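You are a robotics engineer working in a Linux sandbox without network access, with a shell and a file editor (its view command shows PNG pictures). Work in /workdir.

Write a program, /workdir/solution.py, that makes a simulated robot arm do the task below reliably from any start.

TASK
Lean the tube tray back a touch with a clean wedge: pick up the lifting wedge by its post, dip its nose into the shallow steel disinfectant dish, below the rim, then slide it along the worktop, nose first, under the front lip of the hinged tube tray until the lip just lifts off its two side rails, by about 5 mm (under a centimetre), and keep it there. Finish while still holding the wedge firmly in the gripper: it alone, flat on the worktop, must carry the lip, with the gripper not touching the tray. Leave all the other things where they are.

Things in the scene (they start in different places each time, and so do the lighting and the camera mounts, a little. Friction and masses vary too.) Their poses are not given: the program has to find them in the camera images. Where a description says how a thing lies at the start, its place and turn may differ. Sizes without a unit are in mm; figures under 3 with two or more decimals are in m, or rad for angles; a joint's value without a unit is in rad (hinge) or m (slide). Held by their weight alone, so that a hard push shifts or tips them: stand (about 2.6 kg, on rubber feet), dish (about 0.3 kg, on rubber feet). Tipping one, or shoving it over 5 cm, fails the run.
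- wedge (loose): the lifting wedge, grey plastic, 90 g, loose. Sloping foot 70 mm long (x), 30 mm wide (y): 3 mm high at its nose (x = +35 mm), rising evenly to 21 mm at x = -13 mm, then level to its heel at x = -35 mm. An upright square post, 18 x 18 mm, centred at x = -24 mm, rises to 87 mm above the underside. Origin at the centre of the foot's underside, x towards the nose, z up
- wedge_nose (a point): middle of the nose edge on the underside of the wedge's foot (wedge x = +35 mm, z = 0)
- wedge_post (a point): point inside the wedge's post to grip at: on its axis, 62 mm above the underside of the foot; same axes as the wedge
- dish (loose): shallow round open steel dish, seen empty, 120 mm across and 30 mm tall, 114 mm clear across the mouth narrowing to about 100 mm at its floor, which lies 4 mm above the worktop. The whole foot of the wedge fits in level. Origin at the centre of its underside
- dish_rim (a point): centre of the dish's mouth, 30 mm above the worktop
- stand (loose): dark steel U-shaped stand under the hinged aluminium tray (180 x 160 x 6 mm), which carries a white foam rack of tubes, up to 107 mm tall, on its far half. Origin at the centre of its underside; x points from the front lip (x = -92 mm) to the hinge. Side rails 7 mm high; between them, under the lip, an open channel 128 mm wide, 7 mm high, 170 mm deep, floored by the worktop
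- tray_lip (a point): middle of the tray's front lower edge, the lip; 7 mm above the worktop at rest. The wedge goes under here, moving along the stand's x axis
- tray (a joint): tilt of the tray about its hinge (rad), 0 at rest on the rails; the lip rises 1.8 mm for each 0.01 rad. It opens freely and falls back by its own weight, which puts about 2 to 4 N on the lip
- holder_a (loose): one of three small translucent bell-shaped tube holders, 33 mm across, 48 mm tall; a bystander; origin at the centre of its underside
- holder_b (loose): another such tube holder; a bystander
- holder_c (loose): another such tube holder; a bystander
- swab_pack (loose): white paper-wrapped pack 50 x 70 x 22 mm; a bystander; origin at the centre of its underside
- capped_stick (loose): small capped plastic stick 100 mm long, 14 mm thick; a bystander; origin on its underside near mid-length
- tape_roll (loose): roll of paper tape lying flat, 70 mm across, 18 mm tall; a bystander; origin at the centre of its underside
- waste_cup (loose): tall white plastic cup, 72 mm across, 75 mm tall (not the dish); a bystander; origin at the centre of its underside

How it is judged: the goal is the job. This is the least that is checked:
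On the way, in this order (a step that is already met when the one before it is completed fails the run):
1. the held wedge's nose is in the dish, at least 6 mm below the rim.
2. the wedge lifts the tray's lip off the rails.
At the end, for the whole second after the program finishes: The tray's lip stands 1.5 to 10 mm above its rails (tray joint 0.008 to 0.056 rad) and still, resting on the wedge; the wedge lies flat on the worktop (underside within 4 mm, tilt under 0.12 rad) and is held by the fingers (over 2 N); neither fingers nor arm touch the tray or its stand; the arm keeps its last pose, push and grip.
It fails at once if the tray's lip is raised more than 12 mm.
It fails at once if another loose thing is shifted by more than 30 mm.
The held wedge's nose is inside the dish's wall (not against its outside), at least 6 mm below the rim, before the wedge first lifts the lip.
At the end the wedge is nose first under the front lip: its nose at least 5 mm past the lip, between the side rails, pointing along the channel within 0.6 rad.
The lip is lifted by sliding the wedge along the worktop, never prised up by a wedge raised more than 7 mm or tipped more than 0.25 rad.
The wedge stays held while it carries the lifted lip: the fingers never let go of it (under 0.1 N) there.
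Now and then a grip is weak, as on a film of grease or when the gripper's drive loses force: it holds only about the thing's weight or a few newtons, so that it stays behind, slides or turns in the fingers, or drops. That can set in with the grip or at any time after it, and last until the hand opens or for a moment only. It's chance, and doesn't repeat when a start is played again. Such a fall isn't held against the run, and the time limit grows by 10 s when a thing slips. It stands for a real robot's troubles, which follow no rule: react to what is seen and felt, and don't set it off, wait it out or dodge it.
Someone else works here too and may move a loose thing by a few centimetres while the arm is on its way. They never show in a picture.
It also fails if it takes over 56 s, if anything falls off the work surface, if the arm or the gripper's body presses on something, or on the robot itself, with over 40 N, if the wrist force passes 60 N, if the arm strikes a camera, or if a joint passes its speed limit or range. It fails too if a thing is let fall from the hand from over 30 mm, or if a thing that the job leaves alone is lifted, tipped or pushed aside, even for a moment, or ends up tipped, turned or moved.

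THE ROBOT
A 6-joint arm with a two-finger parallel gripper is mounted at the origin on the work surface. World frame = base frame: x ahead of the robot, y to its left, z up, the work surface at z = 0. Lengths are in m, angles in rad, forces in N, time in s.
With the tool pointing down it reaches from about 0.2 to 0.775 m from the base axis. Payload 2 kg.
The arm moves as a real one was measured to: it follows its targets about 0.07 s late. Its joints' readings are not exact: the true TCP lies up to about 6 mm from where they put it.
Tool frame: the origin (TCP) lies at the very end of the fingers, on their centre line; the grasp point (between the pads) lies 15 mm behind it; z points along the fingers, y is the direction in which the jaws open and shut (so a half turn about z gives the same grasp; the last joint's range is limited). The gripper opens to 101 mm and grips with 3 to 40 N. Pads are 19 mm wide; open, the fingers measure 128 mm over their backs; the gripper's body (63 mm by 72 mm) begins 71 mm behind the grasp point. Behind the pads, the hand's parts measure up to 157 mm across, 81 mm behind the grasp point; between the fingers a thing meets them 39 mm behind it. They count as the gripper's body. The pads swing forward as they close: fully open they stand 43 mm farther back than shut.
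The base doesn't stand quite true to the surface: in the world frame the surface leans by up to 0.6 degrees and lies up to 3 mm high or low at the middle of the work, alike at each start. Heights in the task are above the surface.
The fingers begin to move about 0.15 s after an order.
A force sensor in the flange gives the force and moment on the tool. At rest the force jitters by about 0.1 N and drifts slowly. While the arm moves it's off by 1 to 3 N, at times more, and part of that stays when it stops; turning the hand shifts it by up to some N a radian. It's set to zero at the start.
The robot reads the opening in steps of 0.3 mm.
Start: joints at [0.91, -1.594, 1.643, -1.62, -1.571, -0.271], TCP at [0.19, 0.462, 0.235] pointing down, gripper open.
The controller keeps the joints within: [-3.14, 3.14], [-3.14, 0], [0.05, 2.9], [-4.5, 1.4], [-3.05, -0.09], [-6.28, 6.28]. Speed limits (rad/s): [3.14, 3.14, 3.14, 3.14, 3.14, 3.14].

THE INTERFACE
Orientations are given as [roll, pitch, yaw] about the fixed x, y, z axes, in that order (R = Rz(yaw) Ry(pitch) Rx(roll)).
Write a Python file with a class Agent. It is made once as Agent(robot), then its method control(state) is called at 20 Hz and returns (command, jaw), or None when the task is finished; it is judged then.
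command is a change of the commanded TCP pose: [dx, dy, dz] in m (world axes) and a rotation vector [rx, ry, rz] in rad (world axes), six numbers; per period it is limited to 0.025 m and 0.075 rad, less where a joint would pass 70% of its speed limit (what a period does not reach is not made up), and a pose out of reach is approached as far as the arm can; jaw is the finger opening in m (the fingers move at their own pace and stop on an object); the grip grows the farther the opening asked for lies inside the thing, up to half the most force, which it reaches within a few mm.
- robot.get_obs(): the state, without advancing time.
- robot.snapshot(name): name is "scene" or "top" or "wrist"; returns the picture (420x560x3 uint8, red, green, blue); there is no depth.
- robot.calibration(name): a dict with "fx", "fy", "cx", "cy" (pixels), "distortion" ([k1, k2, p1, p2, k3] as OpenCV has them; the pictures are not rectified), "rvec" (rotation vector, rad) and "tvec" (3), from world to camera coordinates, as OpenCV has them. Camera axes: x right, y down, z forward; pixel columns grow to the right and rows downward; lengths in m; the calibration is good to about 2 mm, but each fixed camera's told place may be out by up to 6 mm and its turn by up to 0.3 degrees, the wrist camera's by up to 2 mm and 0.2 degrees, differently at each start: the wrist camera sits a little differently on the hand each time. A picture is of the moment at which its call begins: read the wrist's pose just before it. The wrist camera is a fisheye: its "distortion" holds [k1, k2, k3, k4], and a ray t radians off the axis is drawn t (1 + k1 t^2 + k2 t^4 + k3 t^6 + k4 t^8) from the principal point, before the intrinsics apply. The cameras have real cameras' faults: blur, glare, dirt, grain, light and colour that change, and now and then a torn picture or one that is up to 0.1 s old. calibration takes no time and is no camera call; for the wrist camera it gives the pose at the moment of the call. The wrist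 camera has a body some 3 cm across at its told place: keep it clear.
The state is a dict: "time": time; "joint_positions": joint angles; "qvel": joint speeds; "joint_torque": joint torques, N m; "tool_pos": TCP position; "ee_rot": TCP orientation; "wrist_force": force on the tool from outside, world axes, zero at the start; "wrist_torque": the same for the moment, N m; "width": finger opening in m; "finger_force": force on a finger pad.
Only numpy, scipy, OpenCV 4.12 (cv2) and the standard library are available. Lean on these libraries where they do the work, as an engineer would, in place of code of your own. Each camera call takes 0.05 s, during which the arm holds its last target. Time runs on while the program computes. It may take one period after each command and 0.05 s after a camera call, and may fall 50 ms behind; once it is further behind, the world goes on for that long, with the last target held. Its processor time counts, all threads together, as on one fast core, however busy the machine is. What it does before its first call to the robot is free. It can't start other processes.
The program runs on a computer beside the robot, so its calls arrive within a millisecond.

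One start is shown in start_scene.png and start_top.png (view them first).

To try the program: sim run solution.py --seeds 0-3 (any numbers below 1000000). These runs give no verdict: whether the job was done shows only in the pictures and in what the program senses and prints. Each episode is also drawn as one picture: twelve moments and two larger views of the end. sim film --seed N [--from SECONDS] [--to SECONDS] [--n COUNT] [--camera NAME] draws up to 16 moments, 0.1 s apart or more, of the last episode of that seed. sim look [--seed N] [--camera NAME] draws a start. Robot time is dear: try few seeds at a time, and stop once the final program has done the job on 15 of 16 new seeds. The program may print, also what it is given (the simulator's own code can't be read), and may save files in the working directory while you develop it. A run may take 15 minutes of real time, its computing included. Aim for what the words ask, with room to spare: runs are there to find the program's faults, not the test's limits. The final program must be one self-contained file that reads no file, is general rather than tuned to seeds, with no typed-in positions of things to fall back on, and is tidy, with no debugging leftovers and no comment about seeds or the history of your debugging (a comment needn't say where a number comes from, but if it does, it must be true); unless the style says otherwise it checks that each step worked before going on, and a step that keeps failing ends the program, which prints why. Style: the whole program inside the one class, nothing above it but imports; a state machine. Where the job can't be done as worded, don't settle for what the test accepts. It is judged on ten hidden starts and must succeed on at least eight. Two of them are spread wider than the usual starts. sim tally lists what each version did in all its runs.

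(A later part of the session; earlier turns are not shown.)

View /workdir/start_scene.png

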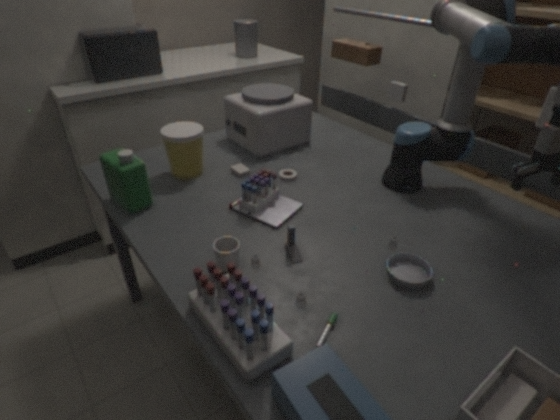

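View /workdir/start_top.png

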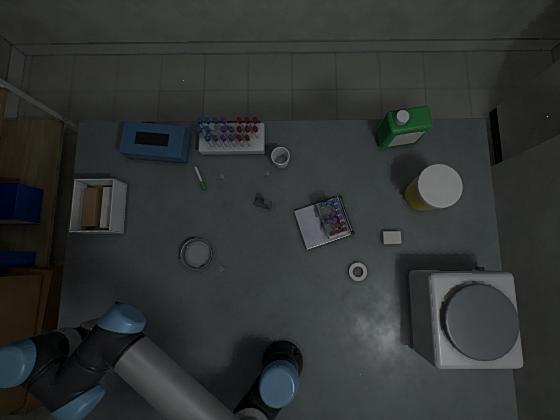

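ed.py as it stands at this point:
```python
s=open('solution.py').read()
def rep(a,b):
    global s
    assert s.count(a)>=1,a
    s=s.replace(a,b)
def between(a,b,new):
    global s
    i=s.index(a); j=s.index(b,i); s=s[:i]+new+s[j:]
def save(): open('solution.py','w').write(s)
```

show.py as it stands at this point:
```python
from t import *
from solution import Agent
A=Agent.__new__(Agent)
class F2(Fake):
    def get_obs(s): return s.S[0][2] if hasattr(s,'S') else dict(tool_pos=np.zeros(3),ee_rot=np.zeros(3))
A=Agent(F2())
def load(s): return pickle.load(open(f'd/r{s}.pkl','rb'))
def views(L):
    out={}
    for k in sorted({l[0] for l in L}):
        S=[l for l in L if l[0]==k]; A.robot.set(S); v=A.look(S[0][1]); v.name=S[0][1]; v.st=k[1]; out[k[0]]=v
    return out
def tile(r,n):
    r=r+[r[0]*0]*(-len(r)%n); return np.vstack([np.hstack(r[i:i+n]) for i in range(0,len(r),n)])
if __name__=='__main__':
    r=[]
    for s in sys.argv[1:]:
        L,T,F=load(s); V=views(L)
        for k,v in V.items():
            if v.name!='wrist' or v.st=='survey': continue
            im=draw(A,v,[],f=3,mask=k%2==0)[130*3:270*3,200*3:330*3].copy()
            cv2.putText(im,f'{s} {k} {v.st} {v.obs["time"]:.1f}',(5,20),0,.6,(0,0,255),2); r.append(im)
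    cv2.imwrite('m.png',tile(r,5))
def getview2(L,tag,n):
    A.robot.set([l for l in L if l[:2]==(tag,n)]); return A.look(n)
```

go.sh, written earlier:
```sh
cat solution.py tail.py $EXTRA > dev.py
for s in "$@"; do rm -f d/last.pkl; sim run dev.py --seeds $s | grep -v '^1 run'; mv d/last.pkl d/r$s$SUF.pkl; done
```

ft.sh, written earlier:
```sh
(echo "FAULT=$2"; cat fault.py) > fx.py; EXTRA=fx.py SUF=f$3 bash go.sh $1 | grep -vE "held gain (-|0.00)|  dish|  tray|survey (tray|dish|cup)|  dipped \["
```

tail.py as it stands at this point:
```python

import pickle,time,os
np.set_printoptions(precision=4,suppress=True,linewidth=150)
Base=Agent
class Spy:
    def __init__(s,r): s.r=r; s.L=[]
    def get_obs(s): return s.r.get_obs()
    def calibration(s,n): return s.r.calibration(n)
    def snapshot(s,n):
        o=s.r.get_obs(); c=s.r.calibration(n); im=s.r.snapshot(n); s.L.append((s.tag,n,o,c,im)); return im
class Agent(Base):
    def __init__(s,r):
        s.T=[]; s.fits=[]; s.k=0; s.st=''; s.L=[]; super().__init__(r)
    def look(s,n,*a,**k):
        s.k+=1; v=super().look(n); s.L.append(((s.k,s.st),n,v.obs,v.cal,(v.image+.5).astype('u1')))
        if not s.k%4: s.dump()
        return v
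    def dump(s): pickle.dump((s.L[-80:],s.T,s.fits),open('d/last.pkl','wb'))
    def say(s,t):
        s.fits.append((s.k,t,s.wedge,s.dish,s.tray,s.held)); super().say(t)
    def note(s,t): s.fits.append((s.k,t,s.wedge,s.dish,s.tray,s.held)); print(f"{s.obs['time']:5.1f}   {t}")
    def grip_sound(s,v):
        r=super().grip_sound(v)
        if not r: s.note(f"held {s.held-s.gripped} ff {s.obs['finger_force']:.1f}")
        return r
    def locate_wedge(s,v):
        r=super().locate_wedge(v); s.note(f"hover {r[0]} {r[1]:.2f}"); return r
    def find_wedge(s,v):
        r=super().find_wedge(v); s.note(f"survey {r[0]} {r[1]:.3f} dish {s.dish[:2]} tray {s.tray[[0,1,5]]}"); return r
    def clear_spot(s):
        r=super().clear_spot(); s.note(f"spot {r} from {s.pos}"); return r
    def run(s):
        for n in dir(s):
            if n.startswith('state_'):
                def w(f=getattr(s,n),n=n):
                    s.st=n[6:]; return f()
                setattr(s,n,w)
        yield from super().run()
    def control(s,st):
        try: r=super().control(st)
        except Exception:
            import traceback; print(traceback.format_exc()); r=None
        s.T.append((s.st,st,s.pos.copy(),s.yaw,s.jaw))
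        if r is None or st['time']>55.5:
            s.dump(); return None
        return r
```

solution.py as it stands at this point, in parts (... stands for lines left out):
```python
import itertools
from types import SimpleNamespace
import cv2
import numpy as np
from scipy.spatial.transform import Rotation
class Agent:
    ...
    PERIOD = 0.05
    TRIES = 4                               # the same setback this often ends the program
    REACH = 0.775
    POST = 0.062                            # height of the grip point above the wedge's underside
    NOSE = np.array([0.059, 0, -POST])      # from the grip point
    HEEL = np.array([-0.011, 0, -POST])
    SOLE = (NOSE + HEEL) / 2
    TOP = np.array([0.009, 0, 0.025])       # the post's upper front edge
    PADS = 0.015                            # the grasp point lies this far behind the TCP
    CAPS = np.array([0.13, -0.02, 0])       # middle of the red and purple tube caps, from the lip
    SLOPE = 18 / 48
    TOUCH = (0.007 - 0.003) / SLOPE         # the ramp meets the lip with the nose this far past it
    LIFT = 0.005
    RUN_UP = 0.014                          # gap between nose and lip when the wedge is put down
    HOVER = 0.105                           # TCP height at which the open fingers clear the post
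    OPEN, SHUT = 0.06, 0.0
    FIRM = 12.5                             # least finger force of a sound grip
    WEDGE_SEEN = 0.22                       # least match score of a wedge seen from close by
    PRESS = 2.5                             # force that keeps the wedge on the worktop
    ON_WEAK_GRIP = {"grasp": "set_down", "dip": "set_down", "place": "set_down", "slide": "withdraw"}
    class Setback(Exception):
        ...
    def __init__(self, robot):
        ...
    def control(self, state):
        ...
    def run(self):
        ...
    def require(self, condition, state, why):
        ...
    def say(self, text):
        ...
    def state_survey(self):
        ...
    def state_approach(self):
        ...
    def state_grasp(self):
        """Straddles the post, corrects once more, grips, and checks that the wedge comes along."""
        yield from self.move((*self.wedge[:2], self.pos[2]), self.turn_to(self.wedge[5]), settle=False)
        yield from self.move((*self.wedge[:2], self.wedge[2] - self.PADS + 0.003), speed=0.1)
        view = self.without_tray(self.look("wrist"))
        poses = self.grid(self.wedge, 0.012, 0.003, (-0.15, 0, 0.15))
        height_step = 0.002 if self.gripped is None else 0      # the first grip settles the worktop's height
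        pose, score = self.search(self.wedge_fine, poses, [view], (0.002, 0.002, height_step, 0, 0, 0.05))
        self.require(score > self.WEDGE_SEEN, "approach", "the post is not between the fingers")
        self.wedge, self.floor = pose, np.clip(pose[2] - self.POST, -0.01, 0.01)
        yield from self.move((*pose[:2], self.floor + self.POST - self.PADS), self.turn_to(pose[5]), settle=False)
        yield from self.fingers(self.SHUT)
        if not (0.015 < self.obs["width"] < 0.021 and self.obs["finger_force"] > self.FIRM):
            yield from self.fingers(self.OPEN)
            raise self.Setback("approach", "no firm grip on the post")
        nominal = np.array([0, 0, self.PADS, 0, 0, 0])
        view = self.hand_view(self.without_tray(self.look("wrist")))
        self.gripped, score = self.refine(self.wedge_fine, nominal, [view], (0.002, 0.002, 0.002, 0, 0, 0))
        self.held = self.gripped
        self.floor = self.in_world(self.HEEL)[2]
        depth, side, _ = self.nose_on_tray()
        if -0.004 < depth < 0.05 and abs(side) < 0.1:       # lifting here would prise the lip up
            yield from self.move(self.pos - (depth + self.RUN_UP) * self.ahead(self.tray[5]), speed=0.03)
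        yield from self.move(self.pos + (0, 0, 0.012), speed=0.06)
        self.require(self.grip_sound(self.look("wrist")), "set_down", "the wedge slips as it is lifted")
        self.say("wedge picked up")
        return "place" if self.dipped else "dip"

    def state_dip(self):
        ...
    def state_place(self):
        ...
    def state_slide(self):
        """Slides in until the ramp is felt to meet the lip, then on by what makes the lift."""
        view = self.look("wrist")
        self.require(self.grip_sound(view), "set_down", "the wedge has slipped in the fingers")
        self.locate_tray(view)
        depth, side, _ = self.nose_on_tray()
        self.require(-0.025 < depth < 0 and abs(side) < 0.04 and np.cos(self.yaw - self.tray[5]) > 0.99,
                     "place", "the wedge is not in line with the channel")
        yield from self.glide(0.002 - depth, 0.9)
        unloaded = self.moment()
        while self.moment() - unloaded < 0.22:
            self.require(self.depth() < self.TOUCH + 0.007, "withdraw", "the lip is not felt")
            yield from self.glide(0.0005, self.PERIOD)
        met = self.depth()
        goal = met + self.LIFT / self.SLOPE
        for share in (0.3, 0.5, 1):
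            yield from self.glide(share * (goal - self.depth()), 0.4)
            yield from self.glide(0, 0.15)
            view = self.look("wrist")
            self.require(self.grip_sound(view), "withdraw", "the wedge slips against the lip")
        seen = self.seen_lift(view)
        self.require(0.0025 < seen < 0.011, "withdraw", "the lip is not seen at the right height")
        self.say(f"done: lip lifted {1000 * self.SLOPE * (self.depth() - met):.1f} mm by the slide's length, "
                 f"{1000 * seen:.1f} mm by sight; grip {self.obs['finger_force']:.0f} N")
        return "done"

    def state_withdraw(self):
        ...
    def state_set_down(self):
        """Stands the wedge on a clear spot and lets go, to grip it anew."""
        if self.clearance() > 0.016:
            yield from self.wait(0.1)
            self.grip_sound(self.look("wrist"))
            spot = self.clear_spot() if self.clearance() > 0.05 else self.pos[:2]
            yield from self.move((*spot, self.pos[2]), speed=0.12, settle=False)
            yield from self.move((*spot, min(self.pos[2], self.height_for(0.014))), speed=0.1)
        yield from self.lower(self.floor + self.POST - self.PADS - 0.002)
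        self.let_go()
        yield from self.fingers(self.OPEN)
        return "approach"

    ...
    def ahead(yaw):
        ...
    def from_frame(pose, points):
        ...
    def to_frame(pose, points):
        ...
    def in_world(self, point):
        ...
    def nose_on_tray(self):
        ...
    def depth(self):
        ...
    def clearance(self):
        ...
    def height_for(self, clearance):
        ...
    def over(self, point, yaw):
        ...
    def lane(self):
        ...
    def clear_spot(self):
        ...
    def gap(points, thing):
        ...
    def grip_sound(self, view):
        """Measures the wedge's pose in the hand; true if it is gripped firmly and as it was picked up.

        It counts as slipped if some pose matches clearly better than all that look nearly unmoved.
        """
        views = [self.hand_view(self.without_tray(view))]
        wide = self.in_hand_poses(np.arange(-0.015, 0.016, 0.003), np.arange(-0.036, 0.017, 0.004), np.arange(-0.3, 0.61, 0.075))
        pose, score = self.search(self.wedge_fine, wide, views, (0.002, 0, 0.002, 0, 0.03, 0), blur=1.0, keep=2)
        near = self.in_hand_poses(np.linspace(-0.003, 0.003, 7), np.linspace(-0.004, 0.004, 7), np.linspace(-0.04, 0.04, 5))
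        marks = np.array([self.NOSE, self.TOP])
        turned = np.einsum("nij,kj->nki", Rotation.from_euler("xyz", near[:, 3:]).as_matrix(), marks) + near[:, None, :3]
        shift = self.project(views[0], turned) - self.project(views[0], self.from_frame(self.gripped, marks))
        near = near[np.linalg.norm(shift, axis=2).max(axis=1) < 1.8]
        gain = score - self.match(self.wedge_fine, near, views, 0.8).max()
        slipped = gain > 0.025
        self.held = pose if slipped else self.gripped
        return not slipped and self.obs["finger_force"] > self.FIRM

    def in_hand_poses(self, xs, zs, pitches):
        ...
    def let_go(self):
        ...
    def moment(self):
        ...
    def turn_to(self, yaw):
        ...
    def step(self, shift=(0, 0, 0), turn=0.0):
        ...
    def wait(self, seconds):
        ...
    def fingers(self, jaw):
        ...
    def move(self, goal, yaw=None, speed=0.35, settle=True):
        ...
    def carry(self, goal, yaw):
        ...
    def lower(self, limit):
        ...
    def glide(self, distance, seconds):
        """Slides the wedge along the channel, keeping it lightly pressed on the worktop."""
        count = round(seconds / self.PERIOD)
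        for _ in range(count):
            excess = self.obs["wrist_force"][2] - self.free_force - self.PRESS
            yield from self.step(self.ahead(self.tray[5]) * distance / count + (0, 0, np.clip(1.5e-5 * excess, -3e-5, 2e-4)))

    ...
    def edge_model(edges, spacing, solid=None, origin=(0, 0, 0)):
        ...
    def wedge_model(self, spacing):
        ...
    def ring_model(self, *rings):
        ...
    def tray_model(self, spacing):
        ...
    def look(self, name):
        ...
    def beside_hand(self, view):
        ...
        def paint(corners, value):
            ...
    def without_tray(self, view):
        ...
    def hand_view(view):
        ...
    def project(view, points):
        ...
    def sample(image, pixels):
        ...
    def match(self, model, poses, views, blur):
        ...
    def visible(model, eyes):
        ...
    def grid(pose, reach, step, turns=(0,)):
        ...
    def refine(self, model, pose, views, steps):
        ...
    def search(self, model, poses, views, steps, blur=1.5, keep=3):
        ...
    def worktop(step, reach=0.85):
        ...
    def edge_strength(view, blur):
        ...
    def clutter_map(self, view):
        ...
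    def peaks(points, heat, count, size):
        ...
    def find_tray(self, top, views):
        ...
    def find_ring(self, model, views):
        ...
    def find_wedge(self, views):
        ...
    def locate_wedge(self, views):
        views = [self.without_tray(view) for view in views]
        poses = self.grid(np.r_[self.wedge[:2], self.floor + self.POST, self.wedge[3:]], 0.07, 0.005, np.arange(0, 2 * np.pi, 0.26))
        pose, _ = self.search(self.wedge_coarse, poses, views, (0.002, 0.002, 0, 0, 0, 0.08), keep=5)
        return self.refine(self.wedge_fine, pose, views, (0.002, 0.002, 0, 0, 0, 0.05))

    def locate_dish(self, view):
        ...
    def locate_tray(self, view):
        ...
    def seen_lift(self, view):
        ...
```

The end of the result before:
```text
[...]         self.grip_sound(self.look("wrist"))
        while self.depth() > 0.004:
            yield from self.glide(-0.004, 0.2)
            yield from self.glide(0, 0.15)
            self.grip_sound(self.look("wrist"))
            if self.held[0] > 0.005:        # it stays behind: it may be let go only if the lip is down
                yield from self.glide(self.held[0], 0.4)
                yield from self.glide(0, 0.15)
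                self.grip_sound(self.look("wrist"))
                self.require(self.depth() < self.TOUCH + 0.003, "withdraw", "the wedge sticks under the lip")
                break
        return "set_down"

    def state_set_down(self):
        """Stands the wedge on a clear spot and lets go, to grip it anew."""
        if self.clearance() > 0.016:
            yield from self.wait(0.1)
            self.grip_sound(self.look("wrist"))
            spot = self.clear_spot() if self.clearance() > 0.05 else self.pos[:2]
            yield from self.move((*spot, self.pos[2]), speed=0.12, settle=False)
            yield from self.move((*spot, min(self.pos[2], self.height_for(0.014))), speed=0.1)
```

```bash
cd /workdir; python3 - <<'E'
from ed import *
rep('''            spot = self.clear_spot() if self.clearance() > 0.05 else self.pos[:2]
            yield from self.move((*spot, self.pos[2]), speed=0.12, settle=False)
            yield from self.move((*spot, min(self.pos[2], self.height_for(0.014))), speed=0.1)
''','''            if self.pos[2] > self.floor + self.POST - self.PADS + 0.052:    # on the way, not over a chosen place
                yield from self.move((*self.clear_spot(), max(self.pos[2], self.height_for(0.055))), speed=0.12)
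            yield from self.move((*self.pos[:2], min(self.pos[2], self.height_for(0.014))), speed=0.1)
''')
rep("self.gripped, score = self.refine","self.gripped, _ = self.refine")
rep('''self.in_hand_poses(np.arange(-0.015, 0.016, 0.003), np.arange(-0.036, 0.017, 0.004), np.arange(-0.3, 0.61, 0.075))''','''self.in_hand_poses(np.linspace(-0.015, 0.015, 11), np.linspace(-0.036, 0.016, 14),
                                  np.linspace(-0.3, 0.6, 13))''')
rep('''self.in_hand_poses(np.linspace(-0.003, 0.003, 7), np.linspace(-0.004, 0.004, 7), np.linspace(-0.04, 0.04, 5))''','''self.in_hand_poses(np.linspace(-0.003, 0.003, 7), np.linspace(-0.004, 0.004, 7),
                                  np.linspace(-0.04, 0.04, 5))''')
between('        turned = np.einsum',"        self.held = pose if","""        moved = marks @ Rotation.from_euler("xyz", near[:, 3:]).as_matrix().transpose(0, 2, 1) + near[:, None, :3]
        shift = self.project(views[0], moved) - self.project(views[0], self.from_frame(self.gripped, marks))
        near = near[np.linalg.norm(shift, axis=2).max(axis=1) < 1.8]        # pixels
        slipped = score > self.match(self.wedge_fine, near, views, 0.8).max() + 0.025
""")
rep('''            yield from self.step(self.ahead(self.tray[5]) * distance / count + (0, 0, np.clip(1.5e-5 * excess, -3e-5, 2e-4)))''','''            rise = np.clip(1.5e-5 * excess, -3e-5, 2e-4)
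            yield from self.step(self.ahead(self.tray[5]) * distance / count + (0, 0, rise))''')
rep('''        poses = self.grid(np.r_[self.wedge[:2], self.floor + self.POST, self.wedge[3:]], 0.07, 0.005, np.arange(0, 2 * np.pi, 0.26))
''','''        standing = np.r_[self.wedge[:2], self.floor + self.POST, self.wedge[3:]]
        poses = self.grid(standing, 0.07, 0.005, np.arange(0, 2 * np.pi, 0.26))
''')
save()
E
awk 'length>120{print FILENAME": "FNR}' solution.py
bash ft.sh 7 "('dip',1.0,99,.0177)" a; bash ft.sh 2 "('dip',5.0,99,.0179)" b; bash ft.sh 4 "('slide',2.9,99,.0177)" c
```

```text
seed 7: ran (38.06 s, 1.41 s of it while the program computed)
  peaks (forces smoothed over 0.04 s; joint_speed as a share of its limit): {'wrist_N': 8.99, 'joint_speed': 0.47}
  printed:
      2.2   survey [0.4569 0.3499 0.062  0.     0.     4.275 ] 0.147 dish [0.6106 0.2078] tray [ 0.6374 -0.0494  4.3088]
      5.8   hover [0.4579 0.3446 0.062  0.     0.     4.2912] 0.55
      9.4 s  wedge picked up
     10.7 s  the grip has gone weak; next: set_down
     10.8   held [0. 0. 0. 0. 0. 0.] ff 9.0
     10.8   spot [0.5101 0.3126] from [0.5117 0.3089 0.1042]
     15.8   hover [ 0.5101  0.3119  0.0572  0.      0.     -1.9905] 0.54
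     19.3 s  wedge picked up
     24.8 s  dipped, nose 18 mm below the rim
     36.5 s  done: lip lifted 5.0 mm by the slide's length, 3.3 mm by sight; grip 18 N
seed 7 drawn, picture: /workdir/pics/film_31_7.png
seed 2: ran (37.78 s, 1.43 s of it while the program computed)
  peaks (forces smoothed over 0.04 s; joint_speed as a share of its limit): {'wrist_N': 6.9, 'joint_speed': 0.38}; upsets: ['wedge was moved 19 mm at 4.1 s']
  printed:
      2.2   survey [0.5171 0.3513 0.062  0.     0.     0.215 ] 0.060 dish [0.618  0.1505] tray [ 0.5796 -0.071   4.5   ]
      4.8   hover [0.5359 0.3365 0.062  0.     0.     0.265 ] 0.42
      5.8   hover [0.5361 0.3358 0.062  0.     0.     6.5488] 0.48
      9.3 s  wedge picked up
     14.7 s  the grip has gone weak; next: set_down
     14.8   held [0. 0. 0. 0. 0. 0.] ff 9.0
     18.2   hover [0.6267 0.1714 0.0519 0.     0.     4.4631] 0.45
     21.7 s  wedge picked up
     25.7 s  dipped, nose 18 mm below the rim
     36.2 s  done: lip lifted 5.0 mm by the slide's length, 5.0 mm by sight; grip 18 N
seed 2 drawn, picture: /workdir/pics/film_32_2.png
seed 4: ran (51.34 s, 1.59 s of it while the program computed)
  peaks (forces smoothed over 0.04 s; joint_speed as a share of its limit): {'wrist_N': 8.74, 'joint_speed': 0.5}
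  printed:
      2.2   survey [0.5279 0.3906 0.062  0.     0.     1.445 ] 0.105 dish [0.655  0.1461] tray [ 0.5864 -0.1485  4.2113]
      4.9   hover [0.5346 0.3939 0.062  0.     0.     1.5387] 0.41
      8.6   held [ 0.0003  0.     -0.0042  0.      0.1312  0.    ] ff 17.4
      8.6 s  the wedge slips as it is lifted; next: set_down
     11.5   hover [0.5331 0.3894 0.0512 0.     0.     1.535 ] 0.44
     15.1 s  wedge picked up
     21.9 s  dipped, nose 18 mm below the rim
     31.2 s  the grip has gone weak; next: withdraw
     31.2   held [0. 0. 0. 0. 0. 0.] ff 9.0
     31.9   held [0. 0. 0. 0. 0. 0.] ff 9.0
     32.5   held [0. 0. 0. 0. 0. 0.] ff 9.0
     33.0   held [0. 0. 0. 0. 0. 0.] ff 9.0
     33.6   held [0. 0. 0. 0. 0. 0.] ff 9.0
     35.8   hover [ 0.6086 -0.1108  0.0558  0.      0.     10.45  ] 0.41
     40.4 s  wedge picked up
     49.8 s  done: lip lifted 5.0 mm by the slide's length, 4.3 mm by sight; grip 18 N
seed 4 drawn, picture: /workdir/pics/film_33_4.png
```

```bash
cd /workdir; cat > t9.py <<'E'
from show import *
import glob
src=open('solution.py').read().replace("        self.held = pose if slipped","        self.dbg=(score,score-self.match(self.wedge_fine, near, views, 0.8).max(),pose)\n        self.held = pose if slipped")
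g={}; exec(src,g); B=g['Agent'](F2()); import show; show.A=B
r=[]
for f in (sys.argv[1:] or sorted(glob.glob('d/r*.pkl'))):
    L,T,F=pickle.load(open(f,'rb')); V=views(L); out=[]; B.gripped=None
    trs=[x[4] for x in F if x[4] is not None]; B.tray=trs[-1]
    for k,v in V.items():
        if v.name!='wrist': continue
        if v.obs['width']>.021: B.gripped=None; continue
        B.obs=v.obs
        if B.gripped is None:
            B.gripped,_=B.refine(B.wedge_fine,np.array([0,0,.015,0,0,0]),[B.hand_view(B.without_tray(v))],(.002,.002,.002,0,0,0)); out.append('G'); ref=v; continue
        B.grip_sound(v); out.append(f'{B.dbg[1]*1000:.0f}')
        if B.dbg[1]>.015 and len(r)<12:
            r+=[draw(B,B.hand_view(x),[(B.wedge_fine,p,(0,0,255))],f=6)[155*6:255*6,240*6:290*6] for x,p in ((ref,B.gripped),(v,B.dbg[2]))]; out[-1]+='*'
    print(f,' '.join(out))
if r: cv2.imwrite('m.png',tile(r,6))
E
python3 t9.py
```

View /workdir/m.png

```text
d/r0.pkl G 2 1 2 2 1 1
d/r1.pkl G 1 0 1 1 3 1
d/r10.pkl G 1 2 1 0 1 3 1 1 1 1 1 1
d/r10fa.pkl G 1 0 0 2 2 1 1 G 118* G 1 1 2 0 1 1 0 1
d/r11.pkl G 1 3 1 2 3 3 1 1 2 2 1 2
d/r2.pkl G 1 1 2 2 1 2 2 3 2 1 1
d/r2fb.pkl G 2 1 2 3 3 G 3 4 3 3 3 5 2 4 3 4
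d/r3.pkl G 1 3 2 2 2 2 1 2 4 5
d/r4.pkl G 3 2 2 4 1 1 0 3 2 2 1
d/r4fc.pkl G 102* G 0 2 1 3 4 -6 1 3 4 4 -3 -4 1 2 G 1 1 1 1 1 0 0
d/r5.pkl G 2 1 1 1 4 3 5 3 3 3
d/r6.pkl G 1 2 1 2 3 1 1 2 3 2 1
d/r6fb.pkl G 2
d/r7.pkl G 1 2 2 0 2 2 2 3 1 2 2
d/r7fa.pkl G 1 0 G 1 1 1 0 2 1 1 2 1 0 1
d/r8.pkl G 2 3 4 1 1 4 3 5 4 5
d/r8fc.pkl G 91* G 5
d/r9.pkl G 1 2 0 0 4 2 1 2 2 3
d/r9fc.pkl G 0 1 1 2 3 0 1 1 14 95* 74* G 2 1 2 2 3 3 3
```

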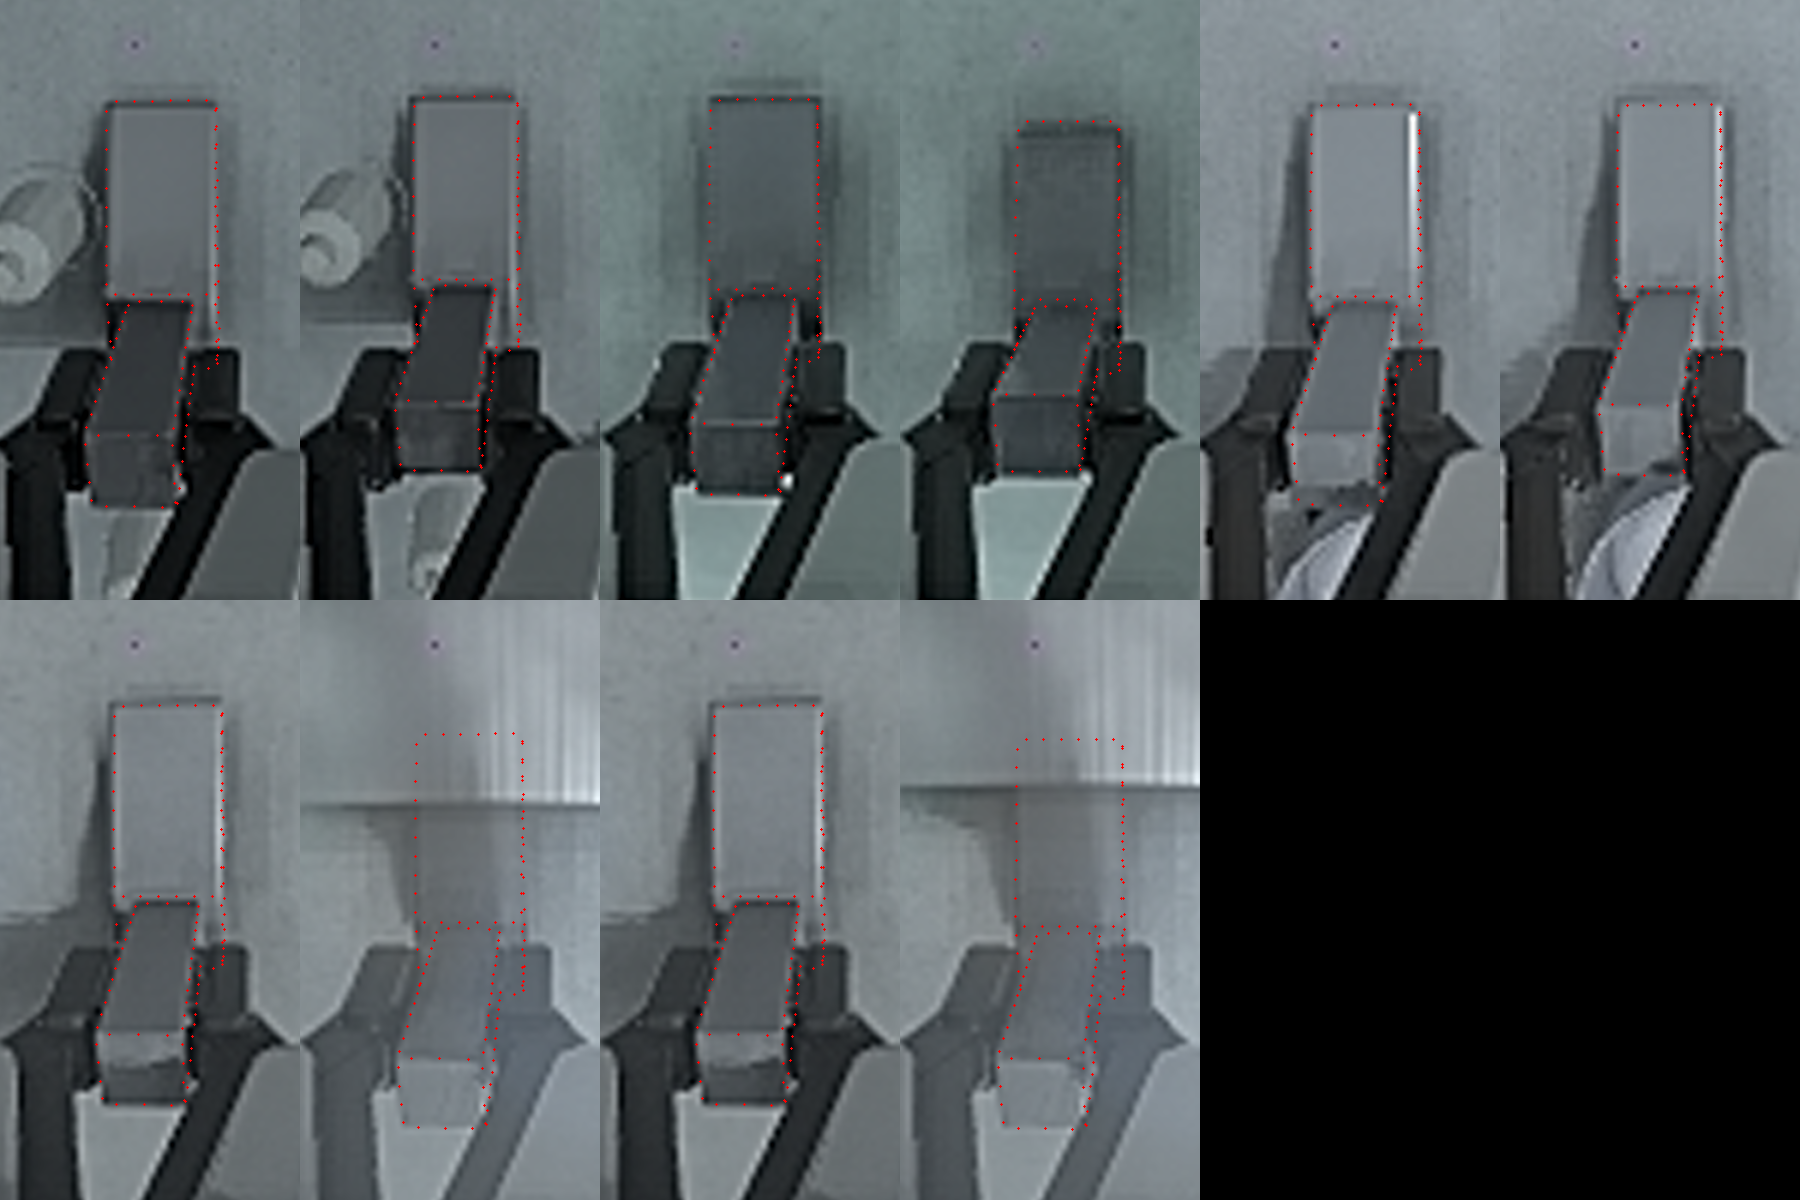

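```bash
cd /workdir; sed -i 's/self.require(0.0025 < seen < 0.011/self.require(0.0015 < seen < 0.011/' solution.py; sed -n 255,440p solution.py; python3 -m pyflakes solution.py 2>&1 | head; sim run solution.py --seeds 100-105
```

```text
        if self.clearance() > 0.016:
            yield from self.wait(0.1)
            self.grip_sound(self.look("wrist"))
            if self.pos[2] > self.floor + self.POST - self.PADS + 0.052:    # on the way, not over a chosen place
                yield from self.move((*self.clear_spot(), max(self.pos[2], self.height_for(0.055))), speed=0.12)
            yield from self.move((*self.pos[:2], min(self.pos[2], self.height_for(0.014))), speed=0.1)
        yield from self.lower(self.floor + self.POST - self.PADS - 0.002)
        self.let_go()
        yield from self.fingers(self.OPEN)
        return "approach"

    # --------------------------------------------------------- the held wedge

    @staticmethod
    def ahead(yaw):
        return np.array([np.cos(yaw), np.sin(yaw), 0])

    @staticmethod
    def from_frame(pose, points):
        return Rotation.from_euler("xyz", pose[3:]).apply(points) + pose[:3]

    @staticmethod
    def to_frame(pose, points):
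        return (points - pose[:3]) @ Rotation.from_euler("xyz", pose[3:]).as_matrix()

    def in_world(self, point):
        """Where a point of the held wedge is."""
        return self.from_frame(np.r_[self.obs["tool_pos"], 0, 0, self.yaw], self.from_frame(self.held, point))

    def nose_on_tray(self):
        return self.to_frame(self.tray, self.in_world(self.NOSE))

    def depth(self):
        """How far the held wedge's nose is past the lip."""
        return self.nose_on_tray()[0]

    def clearance(self):
        """The height of the held wedge above the worktop."""
        return self.obs["tool_pos"][2] - self.height_for(0)

    def height_for(self, clearance):
        """The TCP height that leaves this clearance under the held wedge."""
        return self.floor + clearance - self.from_frame(self.held, [self.NOSE, self.HEEL])[:, 2].min()

    def over(self, point, yaw):
        """The TCP's x and y that put the middle of the held wedge's foot over a point."""
        return (point - self.from_frame(self.held, self.SOLE)[0] * self.ahead(yaw))[:2]

    def lane(self):
        """The TCP's x and y at the start of the slide: mid-lip, or as near it as dish and cup allow."""
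        for side in (0, 0.015, -0.015, 0.03, -0.03, 0):
            foot = self.from_frame(self.tray, [(-self.RUN_UP - x, side, 0) for x in (0.035, 0.015, 0.055)])
            if self.gap(foot, self.dish) > 0.085 and self.gap(foot, self.cup) > 0.06:
                break
        return self.over(foot[0], self.tray[5])

    def clear_spot(self):
        """The TCP's x and y for setting the wedge down: in the dish if centred over it, else on bare worktop."""
        if np.linalg.norm(self.over(self.dish[:3], self.yaw) - self.pos[:2]) < 0.008:
            return self.pos[:2]
        points, strength = self.clutter
        way = np.linalg.norm(points[:, :2] - self.in_world(self.SOLE)[:2], axis=1)
        in_dish = np.linalg.norm(points[:, :2] - self.dish[:2], axis=1) < 0.11
        return self.over(points[np.argmin(way + np.maximum(strength - 0.24, 0) + in_dish)], self.yaw)

    @staticmethod
    def gap(points, thing):
        return np.linalg.norm(points[:, :2] - thing[:2], axis=1).min()

    def grip_sound(self, view):
        """Measures the wedge's pose in the hand; true if it is gripped firmly and as it was picked up.

        It counts as slipped if some pose matches clearly better than all that look nearly unmoved.
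        """
        views = [self.hand_view(self.without_tray(view))]
        wide = self.in_hand_poses(np.linspace(-0.015, 0.015, 11), np.linspace(-0.036, 0.016, 14),
                                  np.linspace(-0.3, 0.6, 13))
        pose, score = self.search(self.wedge_fine, wide, views, (0.002, 0, 0.002, 0, 0.03, 0), blur=1.0, keep=2)
        near = self.in_hand_poses(np.linspace(-0.003, 0.003, 7), np.linspace(-0.004, 0.004, 7),
                                  np.linspace(-0.04, 0.04, 5))
        marks = np.array([self.NOSE, self.TOP])
        moved = marks @ Rotation.from_euler("xyz", near[:, 3:]).as_matrix().transpose(0, 2, 1) + near[:, None, :3]
        shift = self.project(views[0], moved) - self.project(views[0], self.from_frame(self.gripped, marks))
        near = near[np.linalg.norm(shift, axis=2).max(axis=1) < 1.8]        # pixels
        slipped = score > self.match(self.wedge_fine, near, views, 0.8).max() + 0.025
        self.held = pose if slipped else self.gripped
        return not slipped and self.obs["finger_force"] > self.FIRM

    def in_hand_poses(self, xs, zs, pitches):
        return self.gripped + np.array([(x, 0, z, 0, pitch, 0) for x in xs for z in zs for pitch in pitches])

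    def let_go(self):
        """Takes the wedge to be standing below where it was last held."""
        self.wedge = np.r_[self.in_world(np.zeros(3))[:2], self.floor + self.POST, 0, 0, self.yaw]
        self.held = None

    def moment(self):
        """The wrist moment that grows when the foot is held back."""
        return float(self.obs["wrist_torque"] @ self.ahead(self.yaw + np.pi / 2))

    # ----------------------------------------------------------------- motion

    def turn_to(self, yaw):
        """The equivalent of `yaw` that is nearest to the hand's and within the last joint's range."""
        options = yaw % (2 * np.pi) - np.array([0, 2 * np.pi])
        options = options[np.abs(options) < 5]
        return float(options[np.abs(options - self.yaw).argmin()])

    def step(self, shift=(0, 0, 0), turn=0.0):
        """One period's command, and the watch over the grip."""
        self.pos = self.pos + shift
        self.yaw += turn
        yield np.r_[shift, 0, 0, turn], self.jaw
        weak = self.held is not None and self.obs["finger_force"] < self.FIRM
        self.weak_periods = self.weak_periods + 1 if weak else 0
        if weak and self.obs["width"] < 0.013:
            self.let_go()
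            yield from self.fingers(self.OPEN)
            raise self.Setback("approach", "the wedge has dropped")
        if self.weak_periods >= 2 and self.state in self.ON_WEAK_GRIP:
            raise self.Setback(self.ON_WEAK_GRIP[self.state], "the grip has gone weak")

    def wait(self, seconds):
        for _ in range(round(seconds / self.PERIOD)):
            yield from self.step()

    def fingers(self, jaw):
        """Opens or shuts the fingers and waits until they stand."""
        self.jaw = jaw
        yield from self.wait(0.3)
        for _ in range(15):
            width = self.obs["width"]
            yield from self.wait(0.1)
            if abs(self.obs["width"] - width) < 0.0005:
                break

    def move(self, goal, yaw=None, speed=0.35, settle=True):
        """A straight move with a smooth start and stop."""
        shift, turn = np.asarray(goal) - self.pos, 0.0 if yaw is None else yaw - self.yaw
        distance = np.linalg.norm(shift)
        cruise = max(distance / speed, abs(turn) / 1.4)
        ramp = np.clip(max(np.sqrt(distance), 0.5 * np.sqrt(abs(turn))), 0.1, 0.35)
        t = np.arange(self.PERIOD / 2, max(cruise, ramp) + ramp + self.PERIOD / 2, self.PERIOD)
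        shares = np.minimum(np.minimum(t, t[::-1]) / ramp, 1)
        for share in shares / shares.sum():
            yield from self.step(shift * share, turn * share)
        if settle:
            yield from self.wait(0.25)
            behind = np.angle(np.exp(1j * (self.yaw - self.obs["ee_rot"][2])))
            if np.linalg.norm(self.obs["tool_pos"] - self.pos) > 0.004 or abs(behind) > 0.03:   # cut short by a limit
                self.pos, self.yaw = np.array(self.obs["tool_pos"], float), self.yaw - behind

    def carry(self, goal, yaw):
        """Carries the wedge above the low things, or higher if the way leads past the cup or the tubes."""
        way = np.linspace(self.pos[:2], goal, 20)
        tall = self.gap(way, self.cup) < 0.12 or self.gap(way, self.from_frame(self.tray, (0.13, 0, 0))) < 0.16
        height = self.height_for(0.125 if tall else 0.063)
        yield from self.move((*self.pos[:2], height), speed=0.15, settle=False)
        yield from self.move((*goal, height), yaw, speed=0.2)

    def lower(self, limit):
        """Goes slowly down to a TCP height; stops and returns true if the wedge meets something."""
        self.free_force = self.obs["wrist_force"][2]
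        while self.pos[2] > limit:
            yield from self.step((0, 0, -0.0005))
            if self.obs["wrist_force"][2] - self.free_force > 3.5:
                yield from self.wait(0.15)
                if self.obs["wrist_force"][2] - self.free_force > 3:
                    return True
        yield from self.wait(0.1)
        return False

    def glide(self, distance, seconds):
        """Slides the wedge along the channel, keeping it lightly pressed on the worktop."""
        count = round(seconds / self.PERIOD)
        for _ in range(count):
            excess = self.obs["wrist_force"][2] - self.free_force - self.PRESS
            rise = np.clip(1.5e-5 * excess, -3e-5, 2e-4)
            yield from self.step(self.ahead(self.tray[5]) * distance / count + (0, 0, rise))

    # ------------------------------------------------------------ edge models

    @staticmethod
    def edge_model(edges, spacing, solid=None, origin=(0, 0, 0)):
        """Samples edges given in mm as (start, end, normal of one face, normal of the other).

seed 100: ran (35.63 s, 1.28 s of it while the program computed)
  peaks (forces smoothed over 0.04 s; joint_speed as a share of its limit): {'wrist_N': 7.36, 'joint_speed': 0.47}
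  printed:
      9.6 s  the grip has gone weak; next: set_down
     16.2 s  wedge picked up
     22.5 s  dipped, nose 19 mm below the rim
     34.1 s  done: lip lifted 5.0 mm by the slide's length, 6.0 mm by sight; grip 18 N
seed 101: ran (32.61 s, 1.36 s of it while the program computed)
  peaks (forces smoothed over 0.04 s; joint_speed as a share of its limit): {'wrist_N': 6.24, 'joint_speed': 0.51}
  printed:
      8.1 s  the grip has gone weak; next: set_down
     14.1 s  wedge picked up
     20.7 s  dipped, nose 18 mm below the rim
     31.1 s  done: lip lifted 5.0 mm by the slide's length, 5.5 mm by sight; grip 24 N
seed 102: ran (26.87 s, 1.27 s of it while the program computed)
  peaks (forces smoothed over 0.04 s; joint_speed as a share of its limit): {'wrist_N': 12.7, 'joint_speed': 0.46}; upsets: ['wedge was moved 26 mm at 1.7 s']
  printed:
      9.4 s  wedge picked up
     15.1 s  dipped, nose 18 mm below the rim
     25.3 s  done: lip lifted 5.0 mm by the slide's length, 6.0 mm by sight; grip 18 N
seed 103: ran (30.57 s, 1.32 s of it while the program computed)
  peaks (forces smoothed over 0.04 s; joint_speed as a share of its limit): {'wrist_N': 2.28, 'joint_speed': 0.53}; upsets: ['wedge was moved 18 mm at 3.9 s']
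  printed:
      9.4 s  wedge picked up
     16.1 s  the wedge does not get over the dish; next: dip
     20.5 s  the wedge does not get over the dish; next: dip
     24.9 s  the wedge does not get over the dish; next: dip
     29.3 s  giving up: the wedge does not get over the dish (4 times)
seed 104: ran (30.78 s, 1.28 s of it while the program computed)
  peaks (forces smoothed over 0.04 s; joint_speed as a share of its limit): {'wrist_N': 5.33, 'joint_speed': 0.45}
  printed:
      7.5 s  the grip has gone weak; next: set_down
     13.0 s  wedge picked up
     18.2 s  dipped, nose 18 mm below the rim
     29.2 s  done: lip lifted 5.0 mm by the slide's length, 5.3 mm by sight; grip 18 N
seed 105: ran (28.82 s, 1.42 s of it while the program computed)
  peaks (forces smoothed over 0.04 s; joint_speed as a share of its limit): {'wrist_N': 5.59, 'joint_speed': 0.52}; upsets: ['wedge was moved 29 mm at 4.3 s']
  printed:
      9.8 s  wedge picked up
     16.6 s  dipped, nose 18 mm below the rim
     27.3 s  done: lip lifted 5.0 mm by the slide's length, 3.3 mm by sight; grip 17 N
seed 100 drawn, picture: /workdir/pics/film_39_100.png
seed 101 drawn, picture: /workdir/pics/film_39_101.png
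seed 102 drawn, picture: /workdir/pics/film_39_102.png
seed 103 drawn, picture: /workdir/pics/film_39_103.png
seed 104 drawn, picture: /workdir/pics/film_39_104.png
seed 105 drawn, picture: /workdir/pics/film_39_105.png
6 run
```

View /workdir/pics/film_39_103.png

```bash
cd /workdir; python3 - <<'E'
t=open('tail.py').read()
t=t.replace("    def run(s):",'''    def locate_dish(s,v):
        super().locate_dish(v); s.note(f"  dish {s.dish[:3]} pos {s.pos} {s.obs['tool_pos']}")
    def run(s):''',1); open('tail.py','w').write(t)
E
(echo; echo "Agent.TRIES=1") > fx.py; EXTRA=fx.py bash go.sh 103; python3 show.py 103
```

View /workdir/m.png

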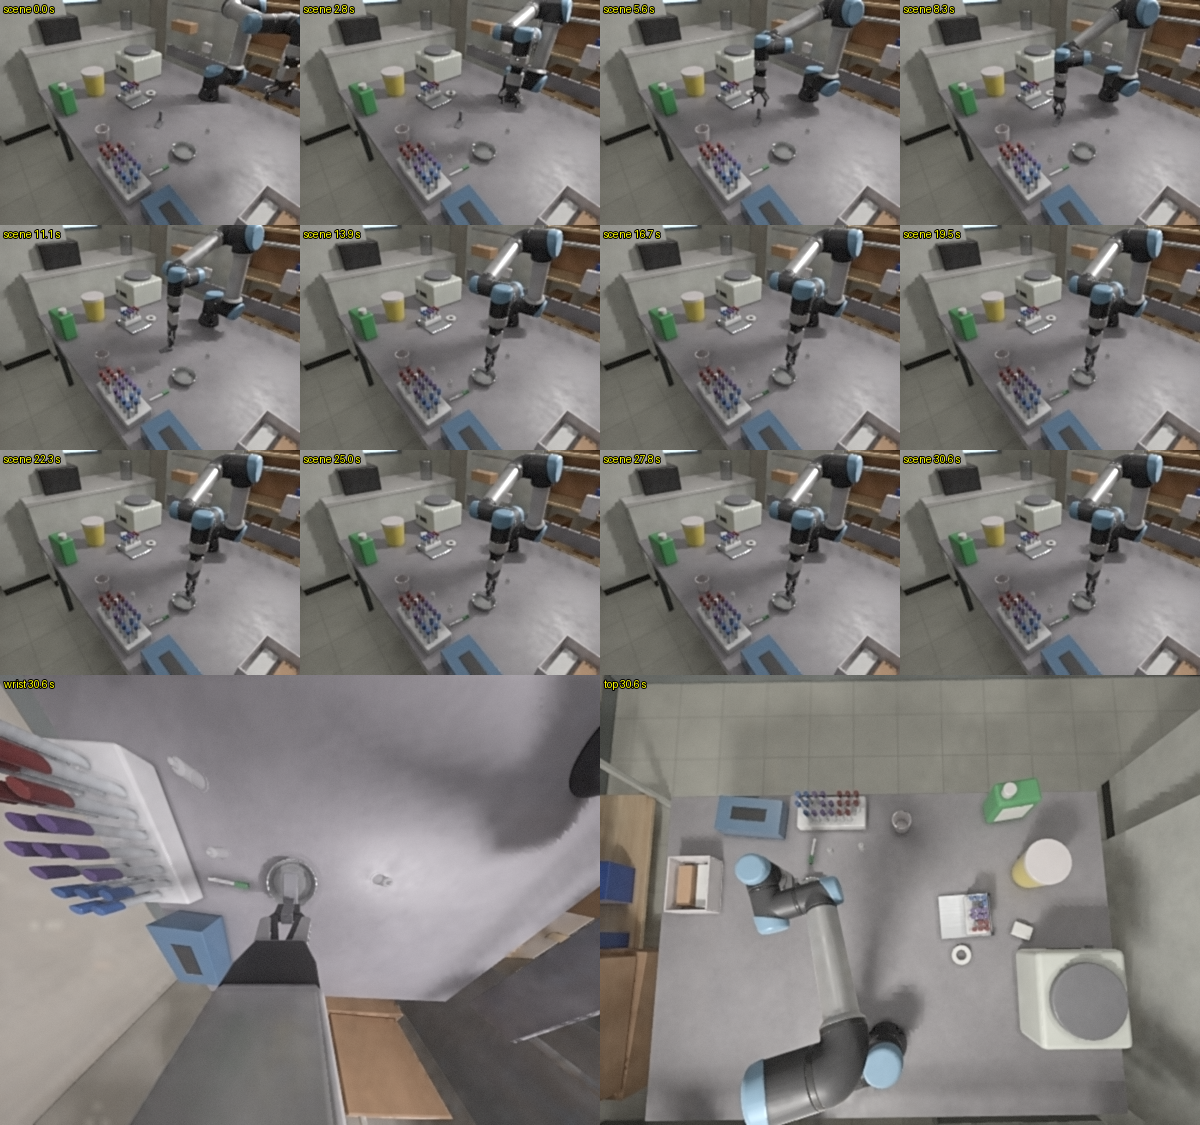

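```text
seed 103: ran (17.28 s, 1.23 s of it while the program computed)
  peaks (forces smoothed over 0.04 s; joint_speed as a share of its limit): {'wrist_N': 2.27, 'joint_speed': 0.53}; upsets: ['wedge was moved 18 mm at 3.9 s']
  printed:
      2.2   survey [0.4791 0.0131 0.062  0.     0.     0.575 ] 0.097 dish [0.5461 0.2743] tray [ 0.4531 -0.1973  4.7825]
      4.8   hover [ 0.4746 -0.0079  0.062   0.      0.      6.795 ] 0.43
      5.7   hover [ 0.4744 -0.0079  0.062   0.      0.      6.7913] 0.47
      9.3 s  wedge picked up
     12.3     dish [ 0.5481  0.2723 -0.0069] pos [0.5444 0.2987 0.1021] [0.5443 0.2987 0.102 ]
     13.2     dish [ 0.5464  0.2645 -0.0069] pos [0.5464 0.2967 0.0841] [0.5463 0.2967 0.0839]
     13.9     dish [ 0.5481  0.272  -0.0069] pos [0.5447 0.2889 0.0841] [0.5446 0.2889 0.084 ]
     14.6     dish [ 0.5454  0.266  -0.0069] pos [0.5464 0.2964 0.0841] [0.5463 0.2964 0.084 ]
     15.3     dish [ 0.5484  0.2718 -0.0069] pos [0.5437 0.2904 0.0841] [0.5436 0.2904 0.084 ]
     16.0 s  giving up: the wedge does not get over the dish (1 times)
seed 103 drawn, picture: /workdir/pics/film_40_103.png
```

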